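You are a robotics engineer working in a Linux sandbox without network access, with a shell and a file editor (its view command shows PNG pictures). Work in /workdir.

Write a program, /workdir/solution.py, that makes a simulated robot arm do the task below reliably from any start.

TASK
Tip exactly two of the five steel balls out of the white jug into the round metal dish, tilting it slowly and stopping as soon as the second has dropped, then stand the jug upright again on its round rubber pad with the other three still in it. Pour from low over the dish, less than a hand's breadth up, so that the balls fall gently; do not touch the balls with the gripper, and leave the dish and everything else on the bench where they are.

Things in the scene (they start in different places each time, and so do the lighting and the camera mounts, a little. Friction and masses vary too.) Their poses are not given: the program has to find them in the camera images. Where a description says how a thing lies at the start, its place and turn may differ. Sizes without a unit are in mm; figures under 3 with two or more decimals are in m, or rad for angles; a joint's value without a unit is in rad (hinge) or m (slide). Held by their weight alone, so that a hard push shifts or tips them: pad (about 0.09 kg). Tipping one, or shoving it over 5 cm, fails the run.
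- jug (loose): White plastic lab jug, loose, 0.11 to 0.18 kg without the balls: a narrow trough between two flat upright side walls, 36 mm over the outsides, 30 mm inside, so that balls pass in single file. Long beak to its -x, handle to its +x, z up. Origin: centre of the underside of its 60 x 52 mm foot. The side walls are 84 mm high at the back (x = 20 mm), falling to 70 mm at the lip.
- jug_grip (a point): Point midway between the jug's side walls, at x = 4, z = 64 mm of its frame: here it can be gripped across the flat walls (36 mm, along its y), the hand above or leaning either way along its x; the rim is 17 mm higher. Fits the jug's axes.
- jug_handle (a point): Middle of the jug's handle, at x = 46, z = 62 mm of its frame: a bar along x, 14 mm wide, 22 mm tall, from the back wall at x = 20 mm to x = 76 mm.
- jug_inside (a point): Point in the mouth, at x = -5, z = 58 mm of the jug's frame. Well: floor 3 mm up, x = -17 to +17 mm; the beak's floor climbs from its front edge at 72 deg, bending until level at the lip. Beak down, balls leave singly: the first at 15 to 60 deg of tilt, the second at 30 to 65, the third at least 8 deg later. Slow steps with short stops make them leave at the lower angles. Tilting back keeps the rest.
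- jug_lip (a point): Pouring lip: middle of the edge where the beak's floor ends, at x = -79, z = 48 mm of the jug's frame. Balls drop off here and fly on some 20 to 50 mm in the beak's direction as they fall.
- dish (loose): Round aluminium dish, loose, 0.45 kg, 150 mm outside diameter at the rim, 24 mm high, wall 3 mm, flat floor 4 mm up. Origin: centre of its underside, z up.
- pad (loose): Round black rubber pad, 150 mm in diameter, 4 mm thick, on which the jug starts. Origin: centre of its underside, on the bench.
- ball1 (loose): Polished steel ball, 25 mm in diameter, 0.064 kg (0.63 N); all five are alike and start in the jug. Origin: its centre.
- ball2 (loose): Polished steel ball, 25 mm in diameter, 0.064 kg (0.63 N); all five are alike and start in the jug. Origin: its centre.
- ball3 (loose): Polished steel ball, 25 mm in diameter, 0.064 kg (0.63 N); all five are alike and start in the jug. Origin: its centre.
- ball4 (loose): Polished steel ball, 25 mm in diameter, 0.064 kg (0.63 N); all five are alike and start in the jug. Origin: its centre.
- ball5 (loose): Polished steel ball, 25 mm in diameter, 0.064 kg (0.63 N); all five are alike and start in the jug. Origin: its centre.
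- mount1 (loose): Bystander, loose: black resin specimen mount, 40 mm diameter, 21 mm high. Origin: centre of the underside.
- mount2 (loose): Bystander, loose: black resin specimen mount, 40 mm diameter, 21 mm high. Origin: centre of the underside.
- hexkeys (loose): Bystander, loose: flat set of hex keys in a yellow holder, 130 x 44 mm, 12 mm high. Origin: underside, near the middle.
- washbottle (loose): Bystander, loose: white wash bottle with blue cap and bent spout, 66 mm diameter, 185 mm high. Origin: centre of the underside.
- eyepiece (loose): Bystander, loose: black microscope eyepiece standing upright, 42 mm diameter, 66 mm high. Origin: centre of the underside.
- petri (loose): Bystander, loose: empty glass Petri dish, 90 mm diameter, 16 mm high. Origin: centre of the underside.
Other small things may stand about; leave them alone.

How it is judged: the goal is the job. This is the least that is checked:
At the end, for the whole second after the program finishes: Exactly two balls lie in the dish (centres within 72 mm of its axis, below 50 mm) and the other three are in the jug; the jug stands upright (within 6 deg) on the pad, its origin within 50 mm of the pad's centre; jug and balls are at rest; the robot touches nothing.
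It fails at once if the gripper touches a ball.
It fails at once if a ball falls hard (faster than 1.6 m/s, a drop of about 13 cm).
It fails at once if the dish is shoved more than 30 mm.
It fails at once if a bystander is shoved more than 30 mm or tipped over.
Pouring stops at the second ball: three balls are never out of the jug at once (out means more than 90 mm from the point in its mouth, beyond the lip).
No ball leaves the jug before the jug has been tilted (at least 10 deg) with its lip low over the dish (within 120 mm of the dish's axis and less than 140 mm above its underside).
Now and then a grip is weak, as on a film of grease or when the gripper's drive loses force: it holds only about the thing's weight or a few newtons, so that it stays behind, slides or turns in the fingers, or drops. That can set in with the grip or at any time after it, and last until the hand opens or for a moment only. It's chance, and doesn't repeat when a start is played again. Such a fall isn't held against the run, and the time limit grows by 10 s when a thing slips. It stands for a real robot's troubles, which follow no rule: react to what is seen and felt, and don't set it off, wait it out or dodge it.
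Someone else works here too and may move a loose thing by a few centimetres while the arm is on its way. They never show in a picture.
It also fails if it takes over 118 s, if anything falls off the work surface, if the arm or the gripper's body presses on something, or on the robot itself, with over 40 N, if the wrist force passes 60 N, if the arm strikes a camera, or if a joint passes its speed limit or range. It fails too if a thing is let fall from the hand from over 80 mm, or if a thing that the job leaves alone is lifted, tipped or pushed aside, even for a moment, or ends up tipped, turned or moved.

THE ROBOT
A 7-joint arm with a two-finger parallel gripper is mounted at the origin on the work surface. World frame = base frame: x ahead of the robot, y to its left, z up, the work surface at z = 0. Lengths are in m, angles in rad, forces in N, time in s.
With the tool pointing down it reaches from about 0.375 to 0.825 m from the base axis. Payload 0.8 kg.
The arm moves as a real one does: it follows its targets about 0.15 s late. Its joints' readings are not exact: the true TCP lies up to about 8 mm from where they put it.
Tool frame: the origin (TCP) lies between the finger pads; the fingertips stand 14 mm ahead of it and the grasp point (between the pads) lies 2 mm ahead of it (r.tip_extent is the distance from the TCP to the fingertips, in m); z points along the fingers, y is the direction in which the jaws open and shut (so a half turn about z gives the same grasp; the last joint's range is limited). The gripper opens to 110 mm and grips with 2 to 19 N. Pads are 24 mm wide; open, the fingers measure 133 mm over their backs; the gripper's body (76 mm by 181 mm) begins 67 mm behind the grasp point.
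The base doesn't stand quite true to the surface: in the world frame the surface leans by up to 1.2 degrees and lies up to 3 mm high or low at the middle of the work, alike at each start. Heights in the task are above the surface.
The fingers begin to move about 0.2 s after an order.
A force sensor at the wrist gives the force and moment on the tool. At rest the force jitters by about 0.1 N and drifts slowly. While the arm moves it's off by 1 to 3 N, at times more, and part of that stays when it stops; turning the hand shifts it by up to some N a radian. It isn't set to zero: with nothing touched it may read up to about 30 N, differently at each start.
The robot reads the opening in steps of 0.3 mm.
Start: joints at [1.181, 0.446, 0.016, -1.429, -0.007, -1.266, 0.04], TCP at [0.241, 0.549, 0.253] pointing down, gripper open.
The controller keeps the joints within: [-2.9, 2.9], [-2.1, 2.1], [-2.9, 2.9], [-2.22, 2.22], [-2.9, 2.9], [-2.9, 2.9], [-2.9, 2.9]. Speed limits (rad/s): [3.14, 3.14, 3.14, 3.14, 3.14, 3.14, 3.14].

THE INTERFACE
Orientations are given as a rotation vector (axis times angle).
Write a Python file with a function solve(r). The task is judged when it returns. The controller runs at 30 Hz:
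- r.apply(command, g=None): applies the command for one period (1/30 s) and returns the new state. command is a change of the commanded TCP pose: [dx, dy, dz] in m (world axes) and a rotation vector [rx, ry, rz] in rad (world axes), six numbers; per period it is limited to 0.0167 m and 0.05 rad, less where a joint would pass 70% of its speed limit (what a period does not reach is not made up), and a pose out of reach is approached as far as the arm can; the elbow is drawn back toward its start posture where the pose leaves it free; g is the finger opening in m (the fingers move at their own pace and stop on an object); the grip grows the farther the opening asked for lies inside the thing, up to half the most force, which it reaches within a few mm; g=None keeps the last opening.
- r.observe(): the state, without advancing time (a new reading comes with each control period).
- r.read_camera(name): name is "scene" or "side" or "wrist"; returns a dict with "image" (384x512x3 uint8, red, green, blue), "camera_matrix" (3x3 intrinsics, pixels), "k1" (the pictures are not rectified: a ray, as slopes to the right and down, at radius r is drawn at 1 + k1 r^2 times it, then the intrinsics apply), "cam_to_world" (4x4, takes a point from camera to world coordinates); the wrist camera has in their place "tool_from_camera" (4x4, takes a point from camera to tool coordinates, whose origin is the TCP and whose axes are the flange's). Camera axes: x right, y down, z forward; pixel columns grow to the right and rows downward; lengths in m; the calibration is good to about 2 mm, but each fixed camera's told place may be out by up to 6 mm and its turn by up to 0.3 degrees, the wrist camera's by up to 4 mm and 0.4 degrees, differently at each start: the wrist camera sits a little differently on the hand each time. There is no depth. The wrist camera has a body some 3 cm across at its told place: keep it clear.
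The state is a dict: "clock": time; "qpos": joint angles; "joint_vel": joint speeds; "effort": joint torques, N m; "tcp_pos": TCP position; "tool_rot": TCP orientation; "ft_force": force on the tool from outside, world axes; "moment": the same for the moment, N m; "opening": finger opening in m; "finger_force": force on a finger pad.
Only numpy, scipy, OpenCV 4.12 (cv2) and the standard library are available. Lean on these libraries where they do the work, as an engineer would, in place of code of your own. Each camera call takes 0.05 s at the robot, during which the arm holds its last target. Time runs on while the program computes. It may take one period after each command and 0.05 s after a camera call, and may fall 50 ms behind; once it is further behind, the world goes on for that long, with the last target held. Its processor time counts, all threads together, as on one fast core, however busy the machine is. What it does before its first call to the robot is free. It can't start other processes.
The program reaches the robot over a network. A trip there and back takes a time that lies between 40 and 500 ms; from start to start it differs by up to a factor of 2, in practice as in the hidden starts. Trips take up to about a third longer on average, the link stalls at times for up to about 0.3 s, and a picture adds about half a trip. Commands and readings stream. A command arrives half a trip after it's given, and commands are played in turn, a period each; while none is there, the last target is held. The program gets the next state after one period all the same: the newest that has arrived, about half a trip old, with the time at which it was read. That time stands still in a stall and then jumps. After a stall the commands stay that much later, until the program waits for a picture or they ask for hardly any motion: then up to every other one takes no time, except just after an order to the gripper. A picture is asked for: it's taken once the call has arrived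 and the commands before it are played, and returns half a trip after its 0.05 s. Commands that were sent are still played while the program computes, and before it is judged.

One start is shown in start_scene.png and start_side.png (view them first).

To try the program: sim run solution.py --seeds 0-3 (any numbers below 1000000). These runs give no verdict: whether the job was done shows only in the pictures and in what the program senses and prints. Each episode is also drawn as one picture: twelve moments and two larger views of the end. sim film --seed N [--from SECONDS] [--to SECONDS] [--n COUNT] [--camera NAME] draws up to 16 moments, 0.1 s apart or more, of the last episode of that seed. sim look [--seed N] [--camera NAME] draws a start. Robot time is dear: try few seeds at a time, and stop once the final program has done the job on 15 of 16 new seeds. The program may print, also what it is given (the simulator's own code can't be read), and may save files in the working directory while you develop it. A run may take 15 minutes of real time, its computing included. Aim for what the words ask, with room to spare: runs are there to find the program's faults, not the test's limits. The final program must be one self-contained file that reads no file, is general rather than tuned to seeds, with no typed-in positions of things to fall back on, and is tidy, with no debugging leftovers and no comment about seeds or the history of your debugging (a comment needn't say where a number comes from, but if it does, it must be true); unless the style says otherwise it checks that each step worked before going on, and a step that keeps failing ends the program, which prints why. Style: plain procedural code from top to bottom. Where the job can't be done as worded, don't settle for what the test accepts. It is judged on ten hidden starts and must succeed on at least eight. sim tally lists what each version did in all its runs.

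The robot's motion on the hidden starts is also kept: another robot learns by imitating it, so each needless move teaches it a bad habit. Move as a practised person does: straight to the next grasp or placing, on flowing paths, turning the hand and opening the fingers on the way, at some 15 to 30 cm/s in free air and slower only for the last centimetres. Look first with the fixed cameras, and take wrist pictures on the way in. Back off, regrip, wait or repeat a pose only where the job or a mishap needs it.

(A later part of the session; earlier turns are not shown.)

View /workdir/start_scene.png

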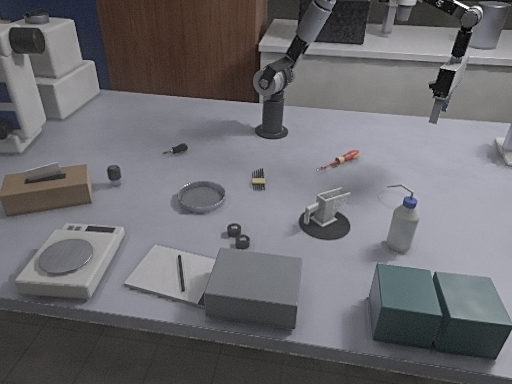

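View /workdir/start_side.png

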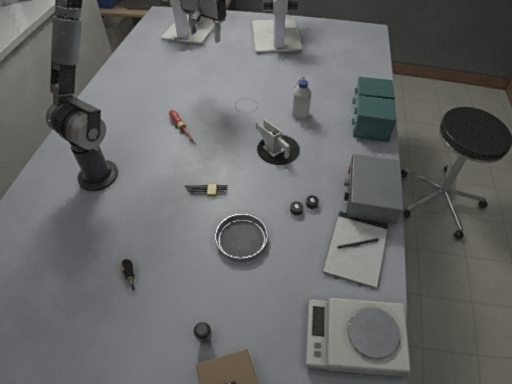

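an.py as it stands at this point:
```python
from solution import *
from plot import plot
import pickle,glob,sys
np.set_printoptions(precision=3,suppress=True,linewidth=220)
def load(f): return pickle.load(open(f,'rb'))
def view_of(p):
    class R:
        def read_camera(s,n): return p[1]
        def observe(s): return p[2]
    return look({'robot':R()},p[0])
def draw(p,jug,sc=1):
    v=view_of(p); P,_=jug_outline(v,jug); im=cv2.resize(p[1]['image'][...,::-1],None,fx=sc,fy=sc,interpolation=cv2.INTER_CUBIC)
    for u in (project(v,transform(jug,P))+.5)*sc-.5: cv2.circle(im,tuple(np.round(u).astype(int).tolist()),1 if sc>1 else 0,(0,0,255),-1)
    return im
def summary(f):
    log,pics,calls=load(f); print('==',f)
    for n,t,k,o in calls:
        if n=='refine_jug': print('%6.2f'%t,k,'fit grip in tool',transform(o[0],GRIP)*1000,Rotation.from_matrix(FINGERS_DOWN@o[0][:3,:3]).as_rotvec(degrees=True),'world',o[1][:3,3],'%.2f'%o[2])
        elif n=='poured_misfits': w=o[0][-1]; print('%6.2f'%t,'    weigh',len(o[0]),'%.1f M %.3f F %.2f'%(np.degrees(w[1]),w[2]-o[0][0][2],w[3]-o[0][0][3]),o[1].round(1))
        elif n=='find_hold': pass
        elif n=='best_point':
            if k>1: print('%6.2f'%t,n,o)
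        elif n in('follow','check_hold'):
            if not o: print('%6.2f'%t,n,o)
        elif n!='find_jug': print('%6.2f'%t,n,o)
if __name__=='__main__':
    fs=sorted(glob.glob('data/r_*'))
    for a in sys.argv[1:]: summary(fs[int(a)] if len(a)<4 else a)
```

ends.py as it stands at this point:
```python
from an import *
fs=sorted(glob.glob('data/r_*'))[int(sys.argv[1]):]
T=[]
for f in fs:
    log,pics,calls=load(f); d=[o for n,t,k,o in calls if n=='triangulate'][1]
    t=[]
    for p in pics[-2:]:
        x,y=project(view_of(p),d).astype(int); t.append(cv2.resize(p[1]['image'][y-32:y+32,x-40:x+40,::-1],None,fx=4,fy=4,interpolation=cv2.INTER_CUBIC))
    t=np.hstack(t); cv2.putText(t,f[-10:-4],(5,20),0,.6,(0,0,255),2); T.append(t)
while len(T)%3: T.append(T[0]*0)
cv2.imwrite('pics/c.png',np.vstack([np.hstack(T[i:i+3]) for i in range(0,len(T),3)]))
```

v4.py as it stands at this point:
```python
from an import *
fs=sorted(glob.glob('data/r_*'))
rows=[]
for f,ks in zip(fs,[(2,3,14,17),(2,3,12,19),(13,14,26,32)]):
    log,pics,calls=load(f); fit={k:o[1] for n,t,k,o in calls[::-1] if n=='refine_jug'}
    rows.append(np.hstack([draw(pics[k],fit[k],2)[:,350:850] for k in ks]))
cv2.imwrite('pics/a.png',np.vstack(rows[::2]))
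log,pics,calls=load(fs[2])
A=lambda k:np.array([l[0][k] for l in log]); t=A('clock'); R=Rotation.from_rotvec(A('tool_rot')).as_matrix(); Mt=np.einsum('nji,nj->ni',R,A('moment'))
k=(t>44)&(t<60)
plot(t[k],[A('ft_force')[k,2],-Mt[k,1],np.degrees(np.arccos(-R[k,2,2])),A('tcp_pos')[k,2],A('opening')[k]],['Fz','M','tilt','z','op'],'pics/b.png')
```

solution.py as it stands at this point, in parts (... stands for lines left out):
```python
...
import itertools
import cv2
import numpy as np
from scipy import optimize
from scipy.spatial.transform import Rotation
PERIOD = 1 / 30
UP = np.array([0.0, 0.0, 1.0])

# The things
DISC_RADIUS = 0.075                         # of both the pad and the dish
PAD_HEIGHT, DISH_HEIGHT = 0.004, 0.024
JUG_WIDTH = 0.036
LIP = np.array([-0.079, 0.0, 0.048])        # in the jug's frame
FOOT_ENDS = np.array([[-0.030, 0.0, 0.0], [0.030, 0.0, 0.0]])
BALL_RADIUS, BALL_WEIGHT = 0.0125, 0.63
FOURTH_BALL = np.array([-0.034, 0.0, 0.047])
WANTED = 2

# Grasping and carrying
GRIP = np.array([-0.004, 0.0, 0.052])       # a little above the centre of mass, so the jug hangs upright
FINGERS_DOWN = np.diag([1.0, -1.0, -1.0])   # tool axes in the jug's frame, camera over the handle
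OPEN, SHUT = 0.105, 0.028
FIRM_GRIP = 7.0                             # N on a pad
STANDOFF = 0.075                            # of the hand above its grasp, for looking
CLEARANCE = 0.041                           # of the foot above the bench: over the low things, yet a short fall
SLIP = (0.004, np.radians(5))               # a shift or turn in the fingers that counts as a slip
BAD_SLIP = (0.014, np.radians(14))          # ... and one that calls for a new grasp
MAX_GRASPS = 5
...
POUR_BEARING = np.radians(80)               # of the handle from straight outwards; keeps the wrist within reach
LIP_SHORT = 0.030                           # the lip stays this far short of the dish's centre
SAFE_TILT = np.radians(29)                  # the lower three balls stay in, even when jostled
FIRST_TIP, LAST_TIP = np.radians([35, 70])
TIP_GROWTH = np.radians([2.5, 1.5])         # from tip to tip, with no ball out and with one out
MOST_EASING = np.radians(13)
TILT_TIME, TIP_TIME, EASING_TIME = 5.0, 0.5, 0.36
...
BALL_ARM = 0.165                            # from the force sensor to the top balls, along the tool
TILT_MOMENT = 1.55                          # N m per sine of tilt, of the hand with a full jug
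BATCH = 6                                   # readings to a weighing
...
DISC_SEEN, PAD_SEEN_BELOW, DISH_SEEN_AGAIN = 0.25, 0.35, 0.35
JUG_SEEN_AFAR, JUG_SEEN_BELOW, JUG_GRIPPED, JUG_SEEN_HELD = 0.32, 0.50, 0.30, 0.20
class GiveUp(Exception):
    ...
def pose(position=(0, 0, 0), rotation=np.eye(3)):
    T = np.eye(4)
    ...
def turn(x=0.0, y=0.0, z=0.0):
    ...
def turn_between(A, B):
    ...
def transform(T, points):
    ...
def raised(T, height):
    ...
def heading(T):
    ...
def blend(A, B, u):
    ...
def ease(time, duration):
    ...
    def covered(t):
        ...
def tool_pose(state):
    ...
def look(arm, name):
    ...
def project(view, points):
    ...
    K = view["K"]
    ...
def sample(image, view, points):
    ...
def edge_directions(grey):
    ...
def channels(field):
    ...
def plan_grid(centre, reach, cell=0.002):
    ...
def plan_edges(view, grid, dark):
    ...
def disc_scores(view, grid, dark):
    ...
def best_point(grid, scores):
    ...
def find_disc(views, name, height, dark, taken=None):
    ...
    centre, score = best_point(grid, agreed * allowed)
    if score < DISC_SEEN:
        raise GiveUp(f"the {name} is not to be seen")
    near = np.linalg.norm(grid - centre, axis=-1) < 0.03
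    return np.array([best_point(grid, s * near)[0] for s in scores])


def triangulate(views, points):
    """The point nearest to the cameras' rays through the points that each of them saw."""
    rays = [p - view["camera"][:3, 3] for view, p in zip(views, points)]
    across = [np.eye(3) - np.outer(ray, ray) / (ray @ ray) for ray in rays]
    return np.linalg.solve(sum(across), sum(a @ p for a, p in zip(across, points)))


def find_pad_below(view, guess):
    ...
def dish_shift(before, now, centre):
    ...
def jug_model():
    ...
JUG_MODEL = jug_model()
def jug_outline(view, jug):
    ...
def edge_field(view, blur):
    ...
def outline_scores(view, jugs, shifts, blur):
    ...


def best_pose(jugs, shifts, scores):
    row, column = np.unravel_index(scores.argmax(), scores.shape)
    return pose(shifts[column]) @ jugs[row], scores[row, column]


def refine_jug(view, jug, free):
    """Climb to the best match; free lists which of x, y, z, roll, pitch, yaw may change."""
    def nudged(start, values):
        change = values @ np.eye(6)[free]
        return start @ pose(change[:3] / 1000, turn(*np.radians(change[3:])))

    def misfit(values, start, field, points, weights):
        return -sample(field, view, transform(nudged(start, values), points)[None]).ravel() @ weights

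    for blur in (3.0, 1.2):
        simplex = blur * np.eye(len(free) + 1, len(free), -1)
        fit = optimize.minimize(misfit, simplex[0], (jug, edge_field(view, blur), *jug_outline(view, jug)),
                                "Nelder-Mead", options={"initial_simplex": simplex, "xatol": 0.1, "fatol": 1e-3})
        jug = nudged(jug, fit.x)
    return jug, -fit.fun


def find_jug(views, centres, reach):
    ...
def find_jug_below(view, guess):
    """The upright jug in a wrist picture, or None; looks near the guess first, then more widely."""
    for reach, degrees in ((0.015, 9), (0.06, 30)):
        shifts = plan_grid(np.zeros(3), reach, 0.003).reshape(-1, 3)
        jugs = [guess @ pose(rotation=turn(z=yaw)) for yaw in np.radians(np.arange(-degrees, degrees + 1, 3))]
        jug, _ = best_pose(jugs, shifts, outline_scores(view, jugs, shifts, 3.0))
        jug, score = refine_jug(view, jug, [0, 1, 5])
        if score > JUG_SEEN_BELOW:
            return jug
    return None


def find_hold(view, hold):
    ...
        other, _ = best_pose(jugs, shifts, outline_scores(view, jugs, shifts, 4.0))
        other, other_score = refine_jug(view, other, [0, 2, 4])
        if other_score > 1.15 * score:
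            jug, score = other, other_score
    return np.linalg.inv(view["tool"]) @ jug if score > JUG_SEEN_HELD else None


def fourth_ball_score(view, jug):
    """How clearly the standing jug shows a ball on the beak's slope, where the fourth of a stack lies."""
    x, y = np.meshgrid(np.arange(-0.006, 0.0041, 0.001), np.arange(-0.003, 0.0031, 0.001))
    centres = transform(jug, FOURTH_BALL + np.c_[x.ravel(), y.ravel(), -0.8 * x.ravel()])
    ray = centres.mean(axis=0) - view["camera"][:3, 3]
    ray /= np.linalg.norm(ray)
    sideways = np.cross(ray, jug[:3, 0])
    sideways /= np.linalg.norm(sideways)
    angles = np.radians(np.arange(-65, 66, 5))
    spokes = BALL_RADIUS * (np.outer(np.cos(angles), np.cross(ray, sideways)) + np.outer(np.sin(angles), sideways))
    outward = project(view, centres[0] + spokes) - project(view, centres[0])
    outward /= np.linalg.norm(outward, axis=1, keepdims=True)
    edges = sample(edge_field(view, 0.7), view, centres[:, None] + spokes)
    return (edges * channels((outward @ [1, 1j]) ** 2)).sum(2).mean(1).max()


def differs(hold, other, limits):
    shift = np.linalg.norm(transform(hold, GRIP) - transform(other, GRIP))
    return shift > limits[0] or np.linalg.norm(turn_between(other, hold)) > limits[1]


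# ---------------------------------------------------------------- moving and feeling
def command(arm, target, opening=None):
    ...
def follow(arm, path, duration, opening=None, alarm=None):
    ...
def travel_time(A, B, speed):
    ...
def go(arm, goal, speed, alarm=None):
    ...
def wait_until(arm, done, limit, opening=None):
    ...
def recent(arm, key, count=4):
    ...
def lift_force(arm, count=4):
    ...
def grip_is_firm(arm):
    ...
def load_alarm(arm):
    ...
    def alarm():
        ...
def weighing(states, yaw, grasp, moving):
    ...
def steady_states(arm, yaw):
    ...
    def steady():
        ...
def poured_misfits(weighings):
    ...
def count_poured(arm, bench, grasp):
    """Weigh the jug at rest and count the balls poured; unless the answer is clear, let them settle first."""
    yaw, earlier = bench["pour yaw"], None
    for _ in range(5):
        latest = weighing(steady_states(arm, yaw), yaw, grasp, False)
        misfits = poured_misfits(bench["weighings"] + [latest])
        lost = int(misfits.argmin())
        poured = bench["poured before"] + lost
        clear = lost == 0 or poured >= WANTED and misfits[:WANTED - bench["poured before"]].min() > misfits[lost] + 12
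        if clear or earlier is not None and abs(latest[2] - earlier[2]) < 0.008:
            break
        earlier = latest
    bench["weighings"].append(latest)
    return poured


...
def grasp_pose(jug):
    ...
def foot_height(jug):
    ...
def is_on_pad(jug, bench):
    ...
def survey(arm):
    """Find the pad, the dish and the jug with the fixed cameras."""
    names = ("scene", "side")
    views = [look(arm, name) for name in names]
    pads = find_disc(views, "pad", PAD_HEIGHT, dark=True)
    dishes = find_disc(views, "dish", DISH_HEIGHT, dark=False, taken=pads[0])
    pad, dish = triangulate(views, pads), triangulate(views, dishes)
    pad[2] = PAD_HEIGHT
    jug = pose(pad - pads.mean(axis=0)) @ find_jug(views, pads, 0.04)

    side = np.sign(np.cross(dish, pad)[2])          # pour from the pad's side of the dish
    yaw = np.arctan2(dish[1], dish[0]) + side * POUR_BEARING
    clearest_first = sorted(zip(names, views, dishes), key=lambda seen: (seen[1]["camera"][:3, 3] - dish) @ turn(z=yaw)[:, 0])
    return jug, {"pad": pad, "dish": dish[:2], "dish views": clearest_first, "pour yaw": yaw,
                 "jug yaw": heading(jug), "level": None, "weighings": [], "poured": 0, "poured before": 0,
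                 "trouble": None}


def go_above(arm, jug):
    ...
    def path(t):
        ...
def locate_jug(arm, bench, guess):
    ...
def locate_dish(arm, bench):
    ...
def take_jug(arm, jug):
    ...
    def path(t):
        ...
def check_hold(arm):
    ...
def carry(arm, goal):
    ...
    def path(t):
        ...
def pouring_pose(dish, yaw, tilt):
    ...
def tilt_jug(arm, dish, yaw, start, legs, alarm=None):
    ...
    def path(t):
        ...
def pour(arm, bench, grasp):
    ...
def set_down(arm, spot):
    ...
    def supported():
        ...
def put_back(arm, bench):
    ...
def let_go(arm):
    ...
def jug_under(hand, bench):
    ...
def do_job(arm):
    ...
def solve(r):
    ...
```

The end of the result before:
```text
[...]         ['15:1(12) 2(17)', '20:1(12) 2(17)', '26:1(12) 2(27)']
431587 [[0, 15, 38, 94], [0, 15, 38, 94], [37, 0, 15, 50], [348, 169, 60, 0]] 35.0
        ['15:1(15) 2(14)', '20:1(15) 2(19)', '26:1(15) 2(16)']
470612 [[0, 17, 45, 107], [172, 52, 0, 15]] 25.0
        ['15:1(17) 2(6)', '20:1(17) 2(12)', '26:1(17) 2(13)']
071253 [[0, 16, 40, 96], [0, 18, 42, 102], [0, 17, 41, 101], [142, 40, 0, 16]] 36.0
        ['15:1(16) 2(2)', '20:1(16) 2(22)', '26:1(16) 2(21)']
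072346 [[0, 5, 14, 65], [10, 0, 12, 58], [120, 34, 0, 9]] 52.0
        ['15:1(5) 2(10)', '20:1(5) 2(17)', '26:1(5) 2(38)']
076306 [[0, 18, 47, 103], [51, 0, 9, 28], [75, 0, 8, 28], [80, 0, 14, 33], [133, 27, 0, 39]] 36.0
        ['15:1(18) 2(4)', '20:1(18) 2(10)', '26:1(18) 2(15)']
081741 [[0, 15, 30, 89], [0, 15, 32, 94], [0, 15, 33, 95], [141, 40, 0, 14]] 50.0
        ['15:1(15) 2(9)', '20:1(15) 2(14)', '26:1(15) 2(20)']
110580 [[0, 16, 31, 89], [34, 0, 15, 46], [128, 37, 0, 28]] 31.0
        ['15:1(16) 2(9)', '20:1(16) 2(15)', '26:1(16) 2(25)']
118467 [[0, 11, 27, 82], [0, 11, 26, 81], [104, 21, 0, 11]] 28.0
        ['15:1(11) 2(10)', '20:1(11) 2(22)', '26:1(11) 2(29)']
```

```bash
cd /workdir; cat > t9.py <<'E'
from an import *
pos=[];neg=[]
for f in sorted(glob.glob('data/r_*'))[7:]:
    log,pics,calls=load(f); pad=[o for n,t,k,o in calls if n=='triangulate'][0].copy(); pad[2]=.004
    for k,L in [(2,pos)]+([(len(pics)-3,neg)] if pics[-3][2]['opening']>.05 else []):
        v=view_of(pics[k]); p=find_pad_below(v,pad); g=[o[1] for n,t,kk,o in calls if n=='refine_jug' and kk==k][-1]
        j=find_jug_below(v,raised(g,p[2]-g[2,3])); c=project(v,transform(j,FOURTH_BALL)); x,y=c.round().astype(int)
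        im=cv2.resize(cv2.copyMakeBorder(pics[k][1]['image'],0,60,0,0,0)[y-60:y+50,x-35:x+35,::-1],None,fx=3,fy=3,interpolation=cv2.INTER_CUBIC)
        cv2.circle(im,(106,181),2,(0,0,255),-1); cv2.putText(im,'%.2f'%fourth_ball_score(v,j),(2,14),0,.5,(0,0,255)); L.append(im)
cv2.imwrite('pics/a.png',np.vstack([np.hstack(pos[:9]),np.hstack(pos[9:18]),np.hstack(neg[:9]),np.hstack(neg[-9:])]))
E
python3 t9.py
```

View /workdir/pics/a.png

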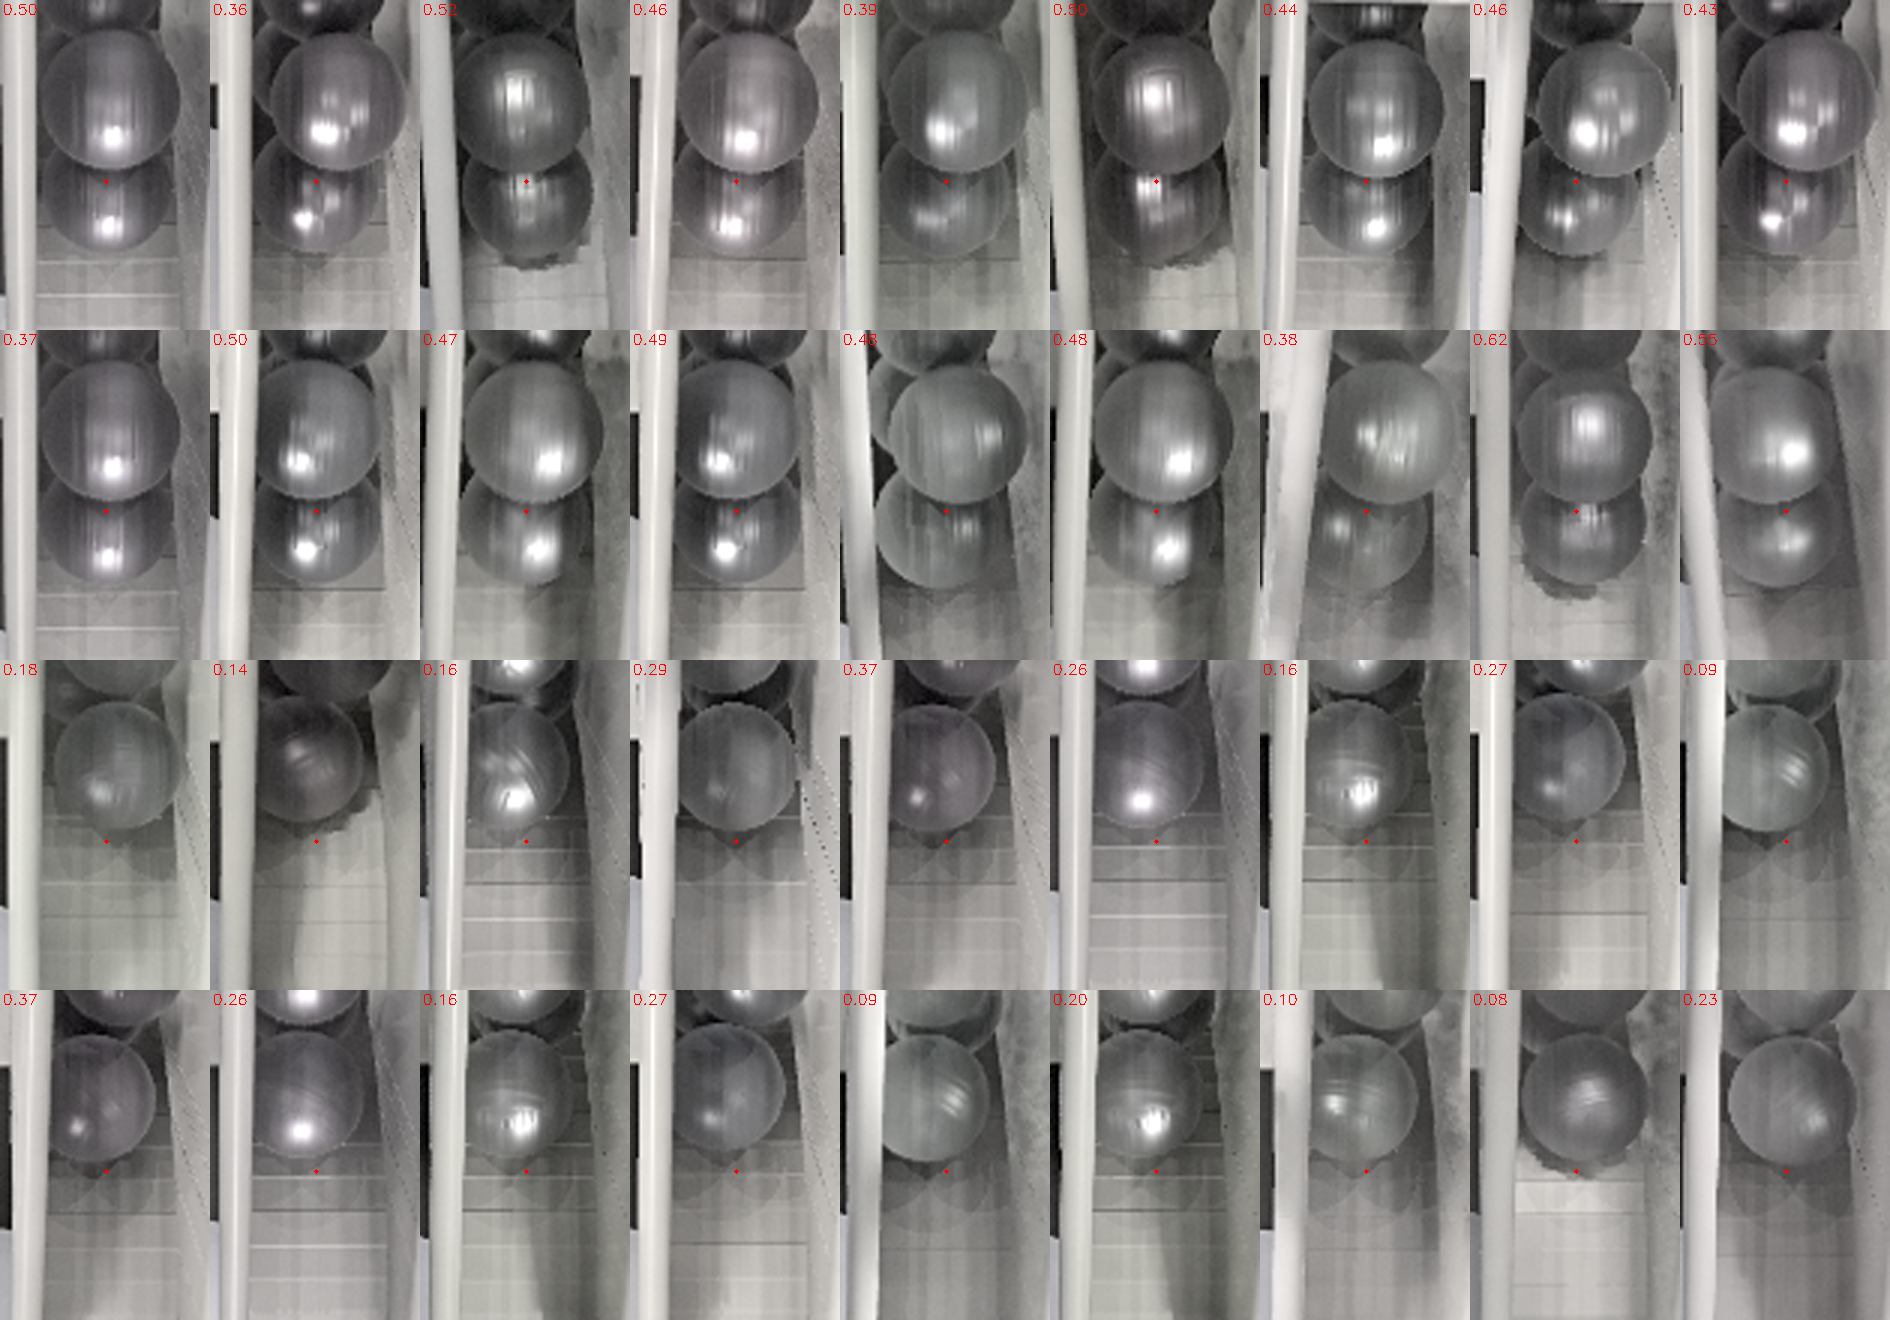

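```bash
cd /workdir; python3 - <<'E'
s=open('solution.py').read()
def rep(a,b):
    global s
    assert s.count(a)==1,(s.count(a),a); s=s.replace(a,b)
def between(a,b,new):
    global s
    i=s.index(a); j=s.index(b,i) if b else len(s); s=s[:i]+new+s[j:]
between('def fourth_ball_score','def differs','')
rep("BALL_RADIUS, BALL_WEIGHT = 0.0125, 0.63\nFOURTH_BALL = np.array([-0.034, 0.0, 0.047])\n","BALL_WEIGHT = 0.63\n")
rep('"poured": 0, "poured before": 0,\n                 ','"poured": 0, ')
between('        lost = int(misfits','        if clear or','''        poured = int(misfits.argmin())
        clear = poured == 0 or misfits[:WANTED].min() > misfits[WANTED:].min() + 12
''')
open('solution.py','w').write(s)
f=open('fault.py').read()
f=f.replace("'B':held,","'B':held and len(s.pics)>=4,")
open('fault.py','w').write(f)
E
run(){ (cat solution.py wrap.py; echo "MODE='$1'; GW=$2"; cat fault.py) > dev$1.py; sim run dev$1.py --seeds $3; }
run B 0.0368 16 ; run C 0.0368 17;  run D 0.0368 18; python3 an.py -3 -2 -1 | grep -v triang; python3 ends.py -3
```

View /workdir/pics/c.png

```text
seed 16: ran (33.22 s, 1.35 s of it while the program computed)
  peaks (forces smoothed over 0.04 s; joint_speed as a share of its limit): {'wrist_N': 7.95, 'joint_speed': 0.39}
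  printed:
    fault at 7.5833
    The jug has slipped in the fingers.
    Two balls are poured and the jug stands on its pad.
    data/r_1799224326841.pkl
seed 16 drawn, picture: /workdir/pics/film_55_16.png
1 run
seed 17: ran (47.38 s, 1.78 s of it while the program computed)
  peaks (forces smoothed over 0.04 s; joint_speed as a share of its limit): {'wrist_N': 9.86, 'joint_speed': 0.51}
  printed:
    fault at 14.475
    ff 0.0
    The jug has slipped in the fingers.
    The grip is not sound.
    Two balls are poured and the jug stands on its pad.
    data/r_1799224384712.pkl
seed 17 drawn, picture: /workdir/pics/film_56_17.png
1 run
seed 18: ran (31.57 s, 5.05 s of it while the program computed)
  peaks (forces smoothed over 0.04 s; joint_speed as a share of its limit): {'wrist_N': 29.7, 'joint_speed': 0.42}
  printed:
    The jug has slipped in the fingers.
    fault at 22.2333
    The jug has left the hand.
    Stopped: no upright jug is to be seen.
    data/r_1799224441926.pkl
seed 18 drawn, picture: /workdir/pics/film_57_18.png
1 run
== data/r_1799224326841.pkl
  5.32 find_pad_below [ 0.54  -0.259  0.012]
  5.32 2 fit grip in tool [ 6.339 -1.154 68.708] [-0.042  0.088 -1.57 ] world [ 0.526 -0.241  0.012] 0.67
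  7.58 3 fit grip in tool [-2.941 -1.453 -1.509] [ 0.    -0.    -0.156] world [ 0.524 -0.239  0.014] 0.41
  8.72 4 fit grip in tool [-3.608 -1.455 32.851] [ 0.001  0.558 -0.156] world [ 0.523 -0.238  0.016] 0.52
  8.72 check_hold False
  9.22 let_go None
  9.71 5 fit grip in tool [-7.03  -1.465 42.725] [ 0.     0.342 -0.156] world [ 0.521 -0.24   0.008] 0.44
 11.72 6 fit grip in tool [ 3.825 -1.712 -8.865] [-0.     0.    -0.198] world [ 0.523 -0.237  0.015] 0.42
 12.78 7 fit grip in tool [ 3.924 -1.711 -8.798] [-0.    -0.122 -0.198] world [ 0.523 -0.237  0.051] 0.43
 15.07 8 fit grip in tool [ 4.08  -1.711 -9.029] [ 0.     0.11  -0.198] world [0.498 0.079 0.053] 0.36
 15.18 8 fit grip in tool [ 4.08  -1.711 -9.029] [ 0.     0.11  -0.198] world [0.498 0.079 0.053] 0.36
 15.52 dish_shift (array([0., 0., 0.]), np.float32(0.6279121))
 21.13 10 fit grip in tool [ 3.873 -1.712 -8.902] [ 0.001  0.492 -0.198] world [0.505 0.069 0.066] 0.35
 21.24 10 fit grip in tool [ 3.873 -1.712 -8.902] [ 0.001  0.492 -0.198] world [0.505 0.069 0.066] 0.35
 21.53     weigh 24 29.1 M -0.160 F 0.11 [ 15.2  33.8  50.3 111. ]
 22.77 11 fit grip in tool [ 3.853 -1.712 -8.865] [ 0.001  0.483 -0.198] world [0.501 0.065 0.064] 0.37
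 22.88 11 fit grip in tool [ 3.853 -1.712 -8.865] [ 0.001  0.483 -0.198] world [0.501 0.065 0.064] 0.37
 23.14     weigh 25 29.2 M -0.155 F 0.13 [ 15.8  35.   52.4 117.8]
 24.42 12 fit grip in tool [ 3.684 -1.712 -9.164] [ 0.     0.057 -0.198] world [0.503 0.065 0.066] 0.37
 24.50 12 fit grip in tool [ 3.684 -1.712 -9.164] [ 0.     0.057 -0.198] world [0.503 0.065 0.066] 0.37
 24.78     weigh 26 29.2 M -0.259 F 1.43 [183.5  69.7  25.2  44.8]
 27.81 13 fit grip in tool [ 3.699 -1.712 -9.121] [-0.001 -0.399 -0.198] world [ 0.541 -0.259  0.053] 0.43
 27.89 find_pad_below [ 0.536 -0.259  0.012]
 29.11 set_down None
 29.69 let_go None
 31.16 find_pad_below [ 0.536 -0.257  0.016]
 31.16 14 fit grip in tool [ 3.942 -2.181 72.981] [-0.011  0.045  0.228] world [ 0.536 -0.258  0.014] 0.66
== data/r_1799224384712.pkl
  4.12 find_pad_below [0.537 0.27  0.01 ]
  4.12 2 fit grip in tool [ 4.06  -8.564 71.081] [-0.061  0.165 -2.579] world [0.519 0.267 0.01 ] 0.66
  6.62 3 fit grip in tool [-1.969 -1.278  2.283] [ 0.    -0.     0.024] world [0.516 0.269 0.008] 0.44
  7.76 4 fit grip in tool [-1.783 -1.278  2.108] [-0.     0.345  0.024] world [0.516 0.268 0.045] 0.43
 10.47 5 fit grip in tool [-1.857 -1.278  2.198] [-0.     0.274  0.024] world [ 0.566 -0.114  0.047] 0.41
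 10.94 dish_shift (array([0., 0., 0.]), np.float32(0.7038739))
 16.57 7 fit grip in tool [-0.476 -1.279 47.049] [-0.003 14.968  0.024] world [ 0.579 -0.092  0.016] 0.26
 16.68 7 fit grip in tool [ 0.052 -1.279 78.059] [-0.004 20.012  0.024] world [ 0.585 -0.083 -0.012] 0.36
 16.68 check_hold False
 17.32 let_go None
 17.85 8 fit grip in tool [-10.183  -1.275 118.205] [-0.004 21.08   0.024] world [ 0.589 -0.075 -0.053] 0.39
 17.97 8 fit grip in tool [-8.849 -1.275 66.686] [-0.012 54.408  0.022] world [ 0.561 -0.121 -0.005] 0.46
 21.02 9 fit grip in tool [ 3.093 -2.748 12.271] [-0.    -0.    -3.057] world [ 0.561 -0.116 -0.02 ] 0.13
 21.60 let_go None
 23.27 find_pad_below None
 23.27 10 fit grip in tool [-4.579 -3.306 75.38 ] [0.149 5.89  2.362] world [ 0.572 -0.097  0.008] 0.60
 25.77 11 fit grip in tool [-0.239 -0.744  2.077] [0.   0.   1.05] world [ 0.575 -0.092  0.007] 0.33
 27.00 12 fit grip in tool [-2.813 -0.697  1.286] [-0.034  3.68   1.05 ] world [ 0.571 -0.097  0.045] 0.35
 27.07 12 fit grip in tool [-2.798 -0.697  1.3  ] [-0.033  3.655  1.05 ] world [ 0.571 -0.097  0.045] 0.35
 28.12 13 fit grip in tool [-2.845 -0.696  1.22 ] [-0.034  3.754  1.05 ] world [ 0.567 -0.114  0.047] 0.35
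 28.24 13 fit grip in tool [-2.896 -0.695  1.284] [-0.034  3.742  1.05 ] world [ 0.567 -0.114  0.047] 0.35
 28.63 dish_shift (array([0., 0., 0.]), np.float32(0.67926735))
 34.31 15 fit grip in tool [-3.509 -0.684  2.444] [-0.042  4.594  1.049] world [ 0.573 -0.103  0.059] 0.32
 34.42 15 fit grip in tool [-2.427 -0.704 17.614] [ 0.058 -6.285  1.049] world [ 0.582 -0.089  0.053] 0.32
 34.63     weigh 24 35.0 M -0.143 F 0.21 [ 21.5  38.1  53.8 107.6]
 36.09 16 fit grip in tool [-3.093 -0.692  1.953] [-0.033  3.629  1.05 ] world [ 0.57  -0.099  0.057] 0.33
 36.22 16 fit grip in tool [-2.848 -0.696  1.656] [-0.032  3.497  1.05 ] world [ 0.57  -0.099  0.058] 0.32
 36.62     weigh 25 34.9 M -0.246 F 1.34 [171.7  58.9  30.   46.4]
 39.98 17 fit grip in tool [-2.832 -0.696  0.502] [-0.033  3.595  1.05 ] world [0.537 0.27  0.048] 0.36
 40.11 17 fit grip in tool [-2.843 -0.696  0.644] [-0.033  3.56   1.05 ] world [0.537 0.27  0.048] 0.36
 40.20 find_pad_below [0.535 0.268 0.012]
 42.80 set_down None
 43.47 let_go None
 44.97 find_pad_below [0.537 0.268 0.014]
 44.97 18 fit grip in tool [-6.866 -2.124 68.51 ] [ 0.028  5.872 -0.127] world [0.535 0.27  0.008] 0.67
== data/r_1799224441926.pkl
  4.09 find_pad_below [0.552 0.25  0.01 ]
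  4.09 2 fit grip in tool [ 0.173 -0.33  70.717] [-0.028  0.082  2.745] world [0.552 0.234 0.01 ] 0.71
  6.26 3 fit grip in tool [-2.672 -0.265  0.577] [-0.    -0.    -0.374] world [0.549 0.233 0.01 ] 0.44
  7.18 4 fit grip in tool [-3.002 -0.268 33.998] [ 0.004  1.267 -0.374] world [0.548 0.233 0.013] 0.57
  7.18 check_hold False
  7.68 let_go None
  8.01 5 fit grip in tool [-3.72  -0.272 37.032] [ 0.002  0.684 -0.374] world [0.548 0.233 0.011] 0.65
  9.90 6 fit grip in tool [ 0.765 -0.464 -0.563] [-0.    -0.    -0.105] world [0.548 0.233 0.011] 0.47
 10.90 7 fit grip in tool [ 1.046 -0.463 -0.091] [-0.    -0.288 -0.105] world [0.548 0.233 0.046] 0.45
 12.79 8 fit grip in tool [ 0.936 -0.463  0.306] [-0.    -0.353 -0.105] world [0.504 0.013 0.048] 0.34
 12.89 8 fit grip in tool [ 0.953 -0.463  0.296] [-0.    -0.363 -0.105] world [0.504 0.013 0.048] 0.34
 13.20 dish_shift (array([0., 0., 0.]), np.float32(0.87261117))
 18.68 10 fit grip in tool [ 0.632 -0.464  0.349] [-0.    -0.017 -0.105] world [0.507 0.024 0.061] 0.37
 18.76 10 fit grip in tool [ 2.576 -0.46  14.007] [ -0.01  -10.895  -0.105] world [0.513 0.039 0.056] 0.33
 19.22     weigh 24 29.1 M 0.057 F -0.03 [ 20.3  29.3  49.9 105.7]
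 20.41 11 fit grip in tool [ 0.685 -0.464  0.261] [-0.    -0.038 -0.105] world [0.503 0.027 0.058] 0.36
 20.52 11 fit grip in tool [ 1.658 -0.462 12.388] [-0.008 -8.72  -0.105] world [0.507 0.039 0.053] 0.30
 20.87     weigh 25 29.1 M -0.058 F 1.03 [190.4  79.5  33.3  42.2]
 22.94 follow False
 23.28 12 fit grip in tool [-3.334 -0.471 -3.795] [-0.008 -8.439 -0.105] world [0.558 0.243 0.057] 0.06
 23.38 12 fit grip in tool [27.793 -0.414 17.05 ] [ -0.021 -22.361  -0.104] world [0.596 0.263 0.041] 0.11
 23.38 check_hold False
 23.86 let_go None
 25.17 find_pad_below [0.55  0.246 0.011]
 25.17 13 fit grip in tool [ -3.202 -12.12   73.986] [ -0.012   0.113 -19.631] world [0.546 0.249 0.011] 0.05
 25.70 13 fit grip in tool [-48.07   59.538  73.906] [ 0.039  0.108 32.635] world [0.537 0.168 0.011] 0.21
```

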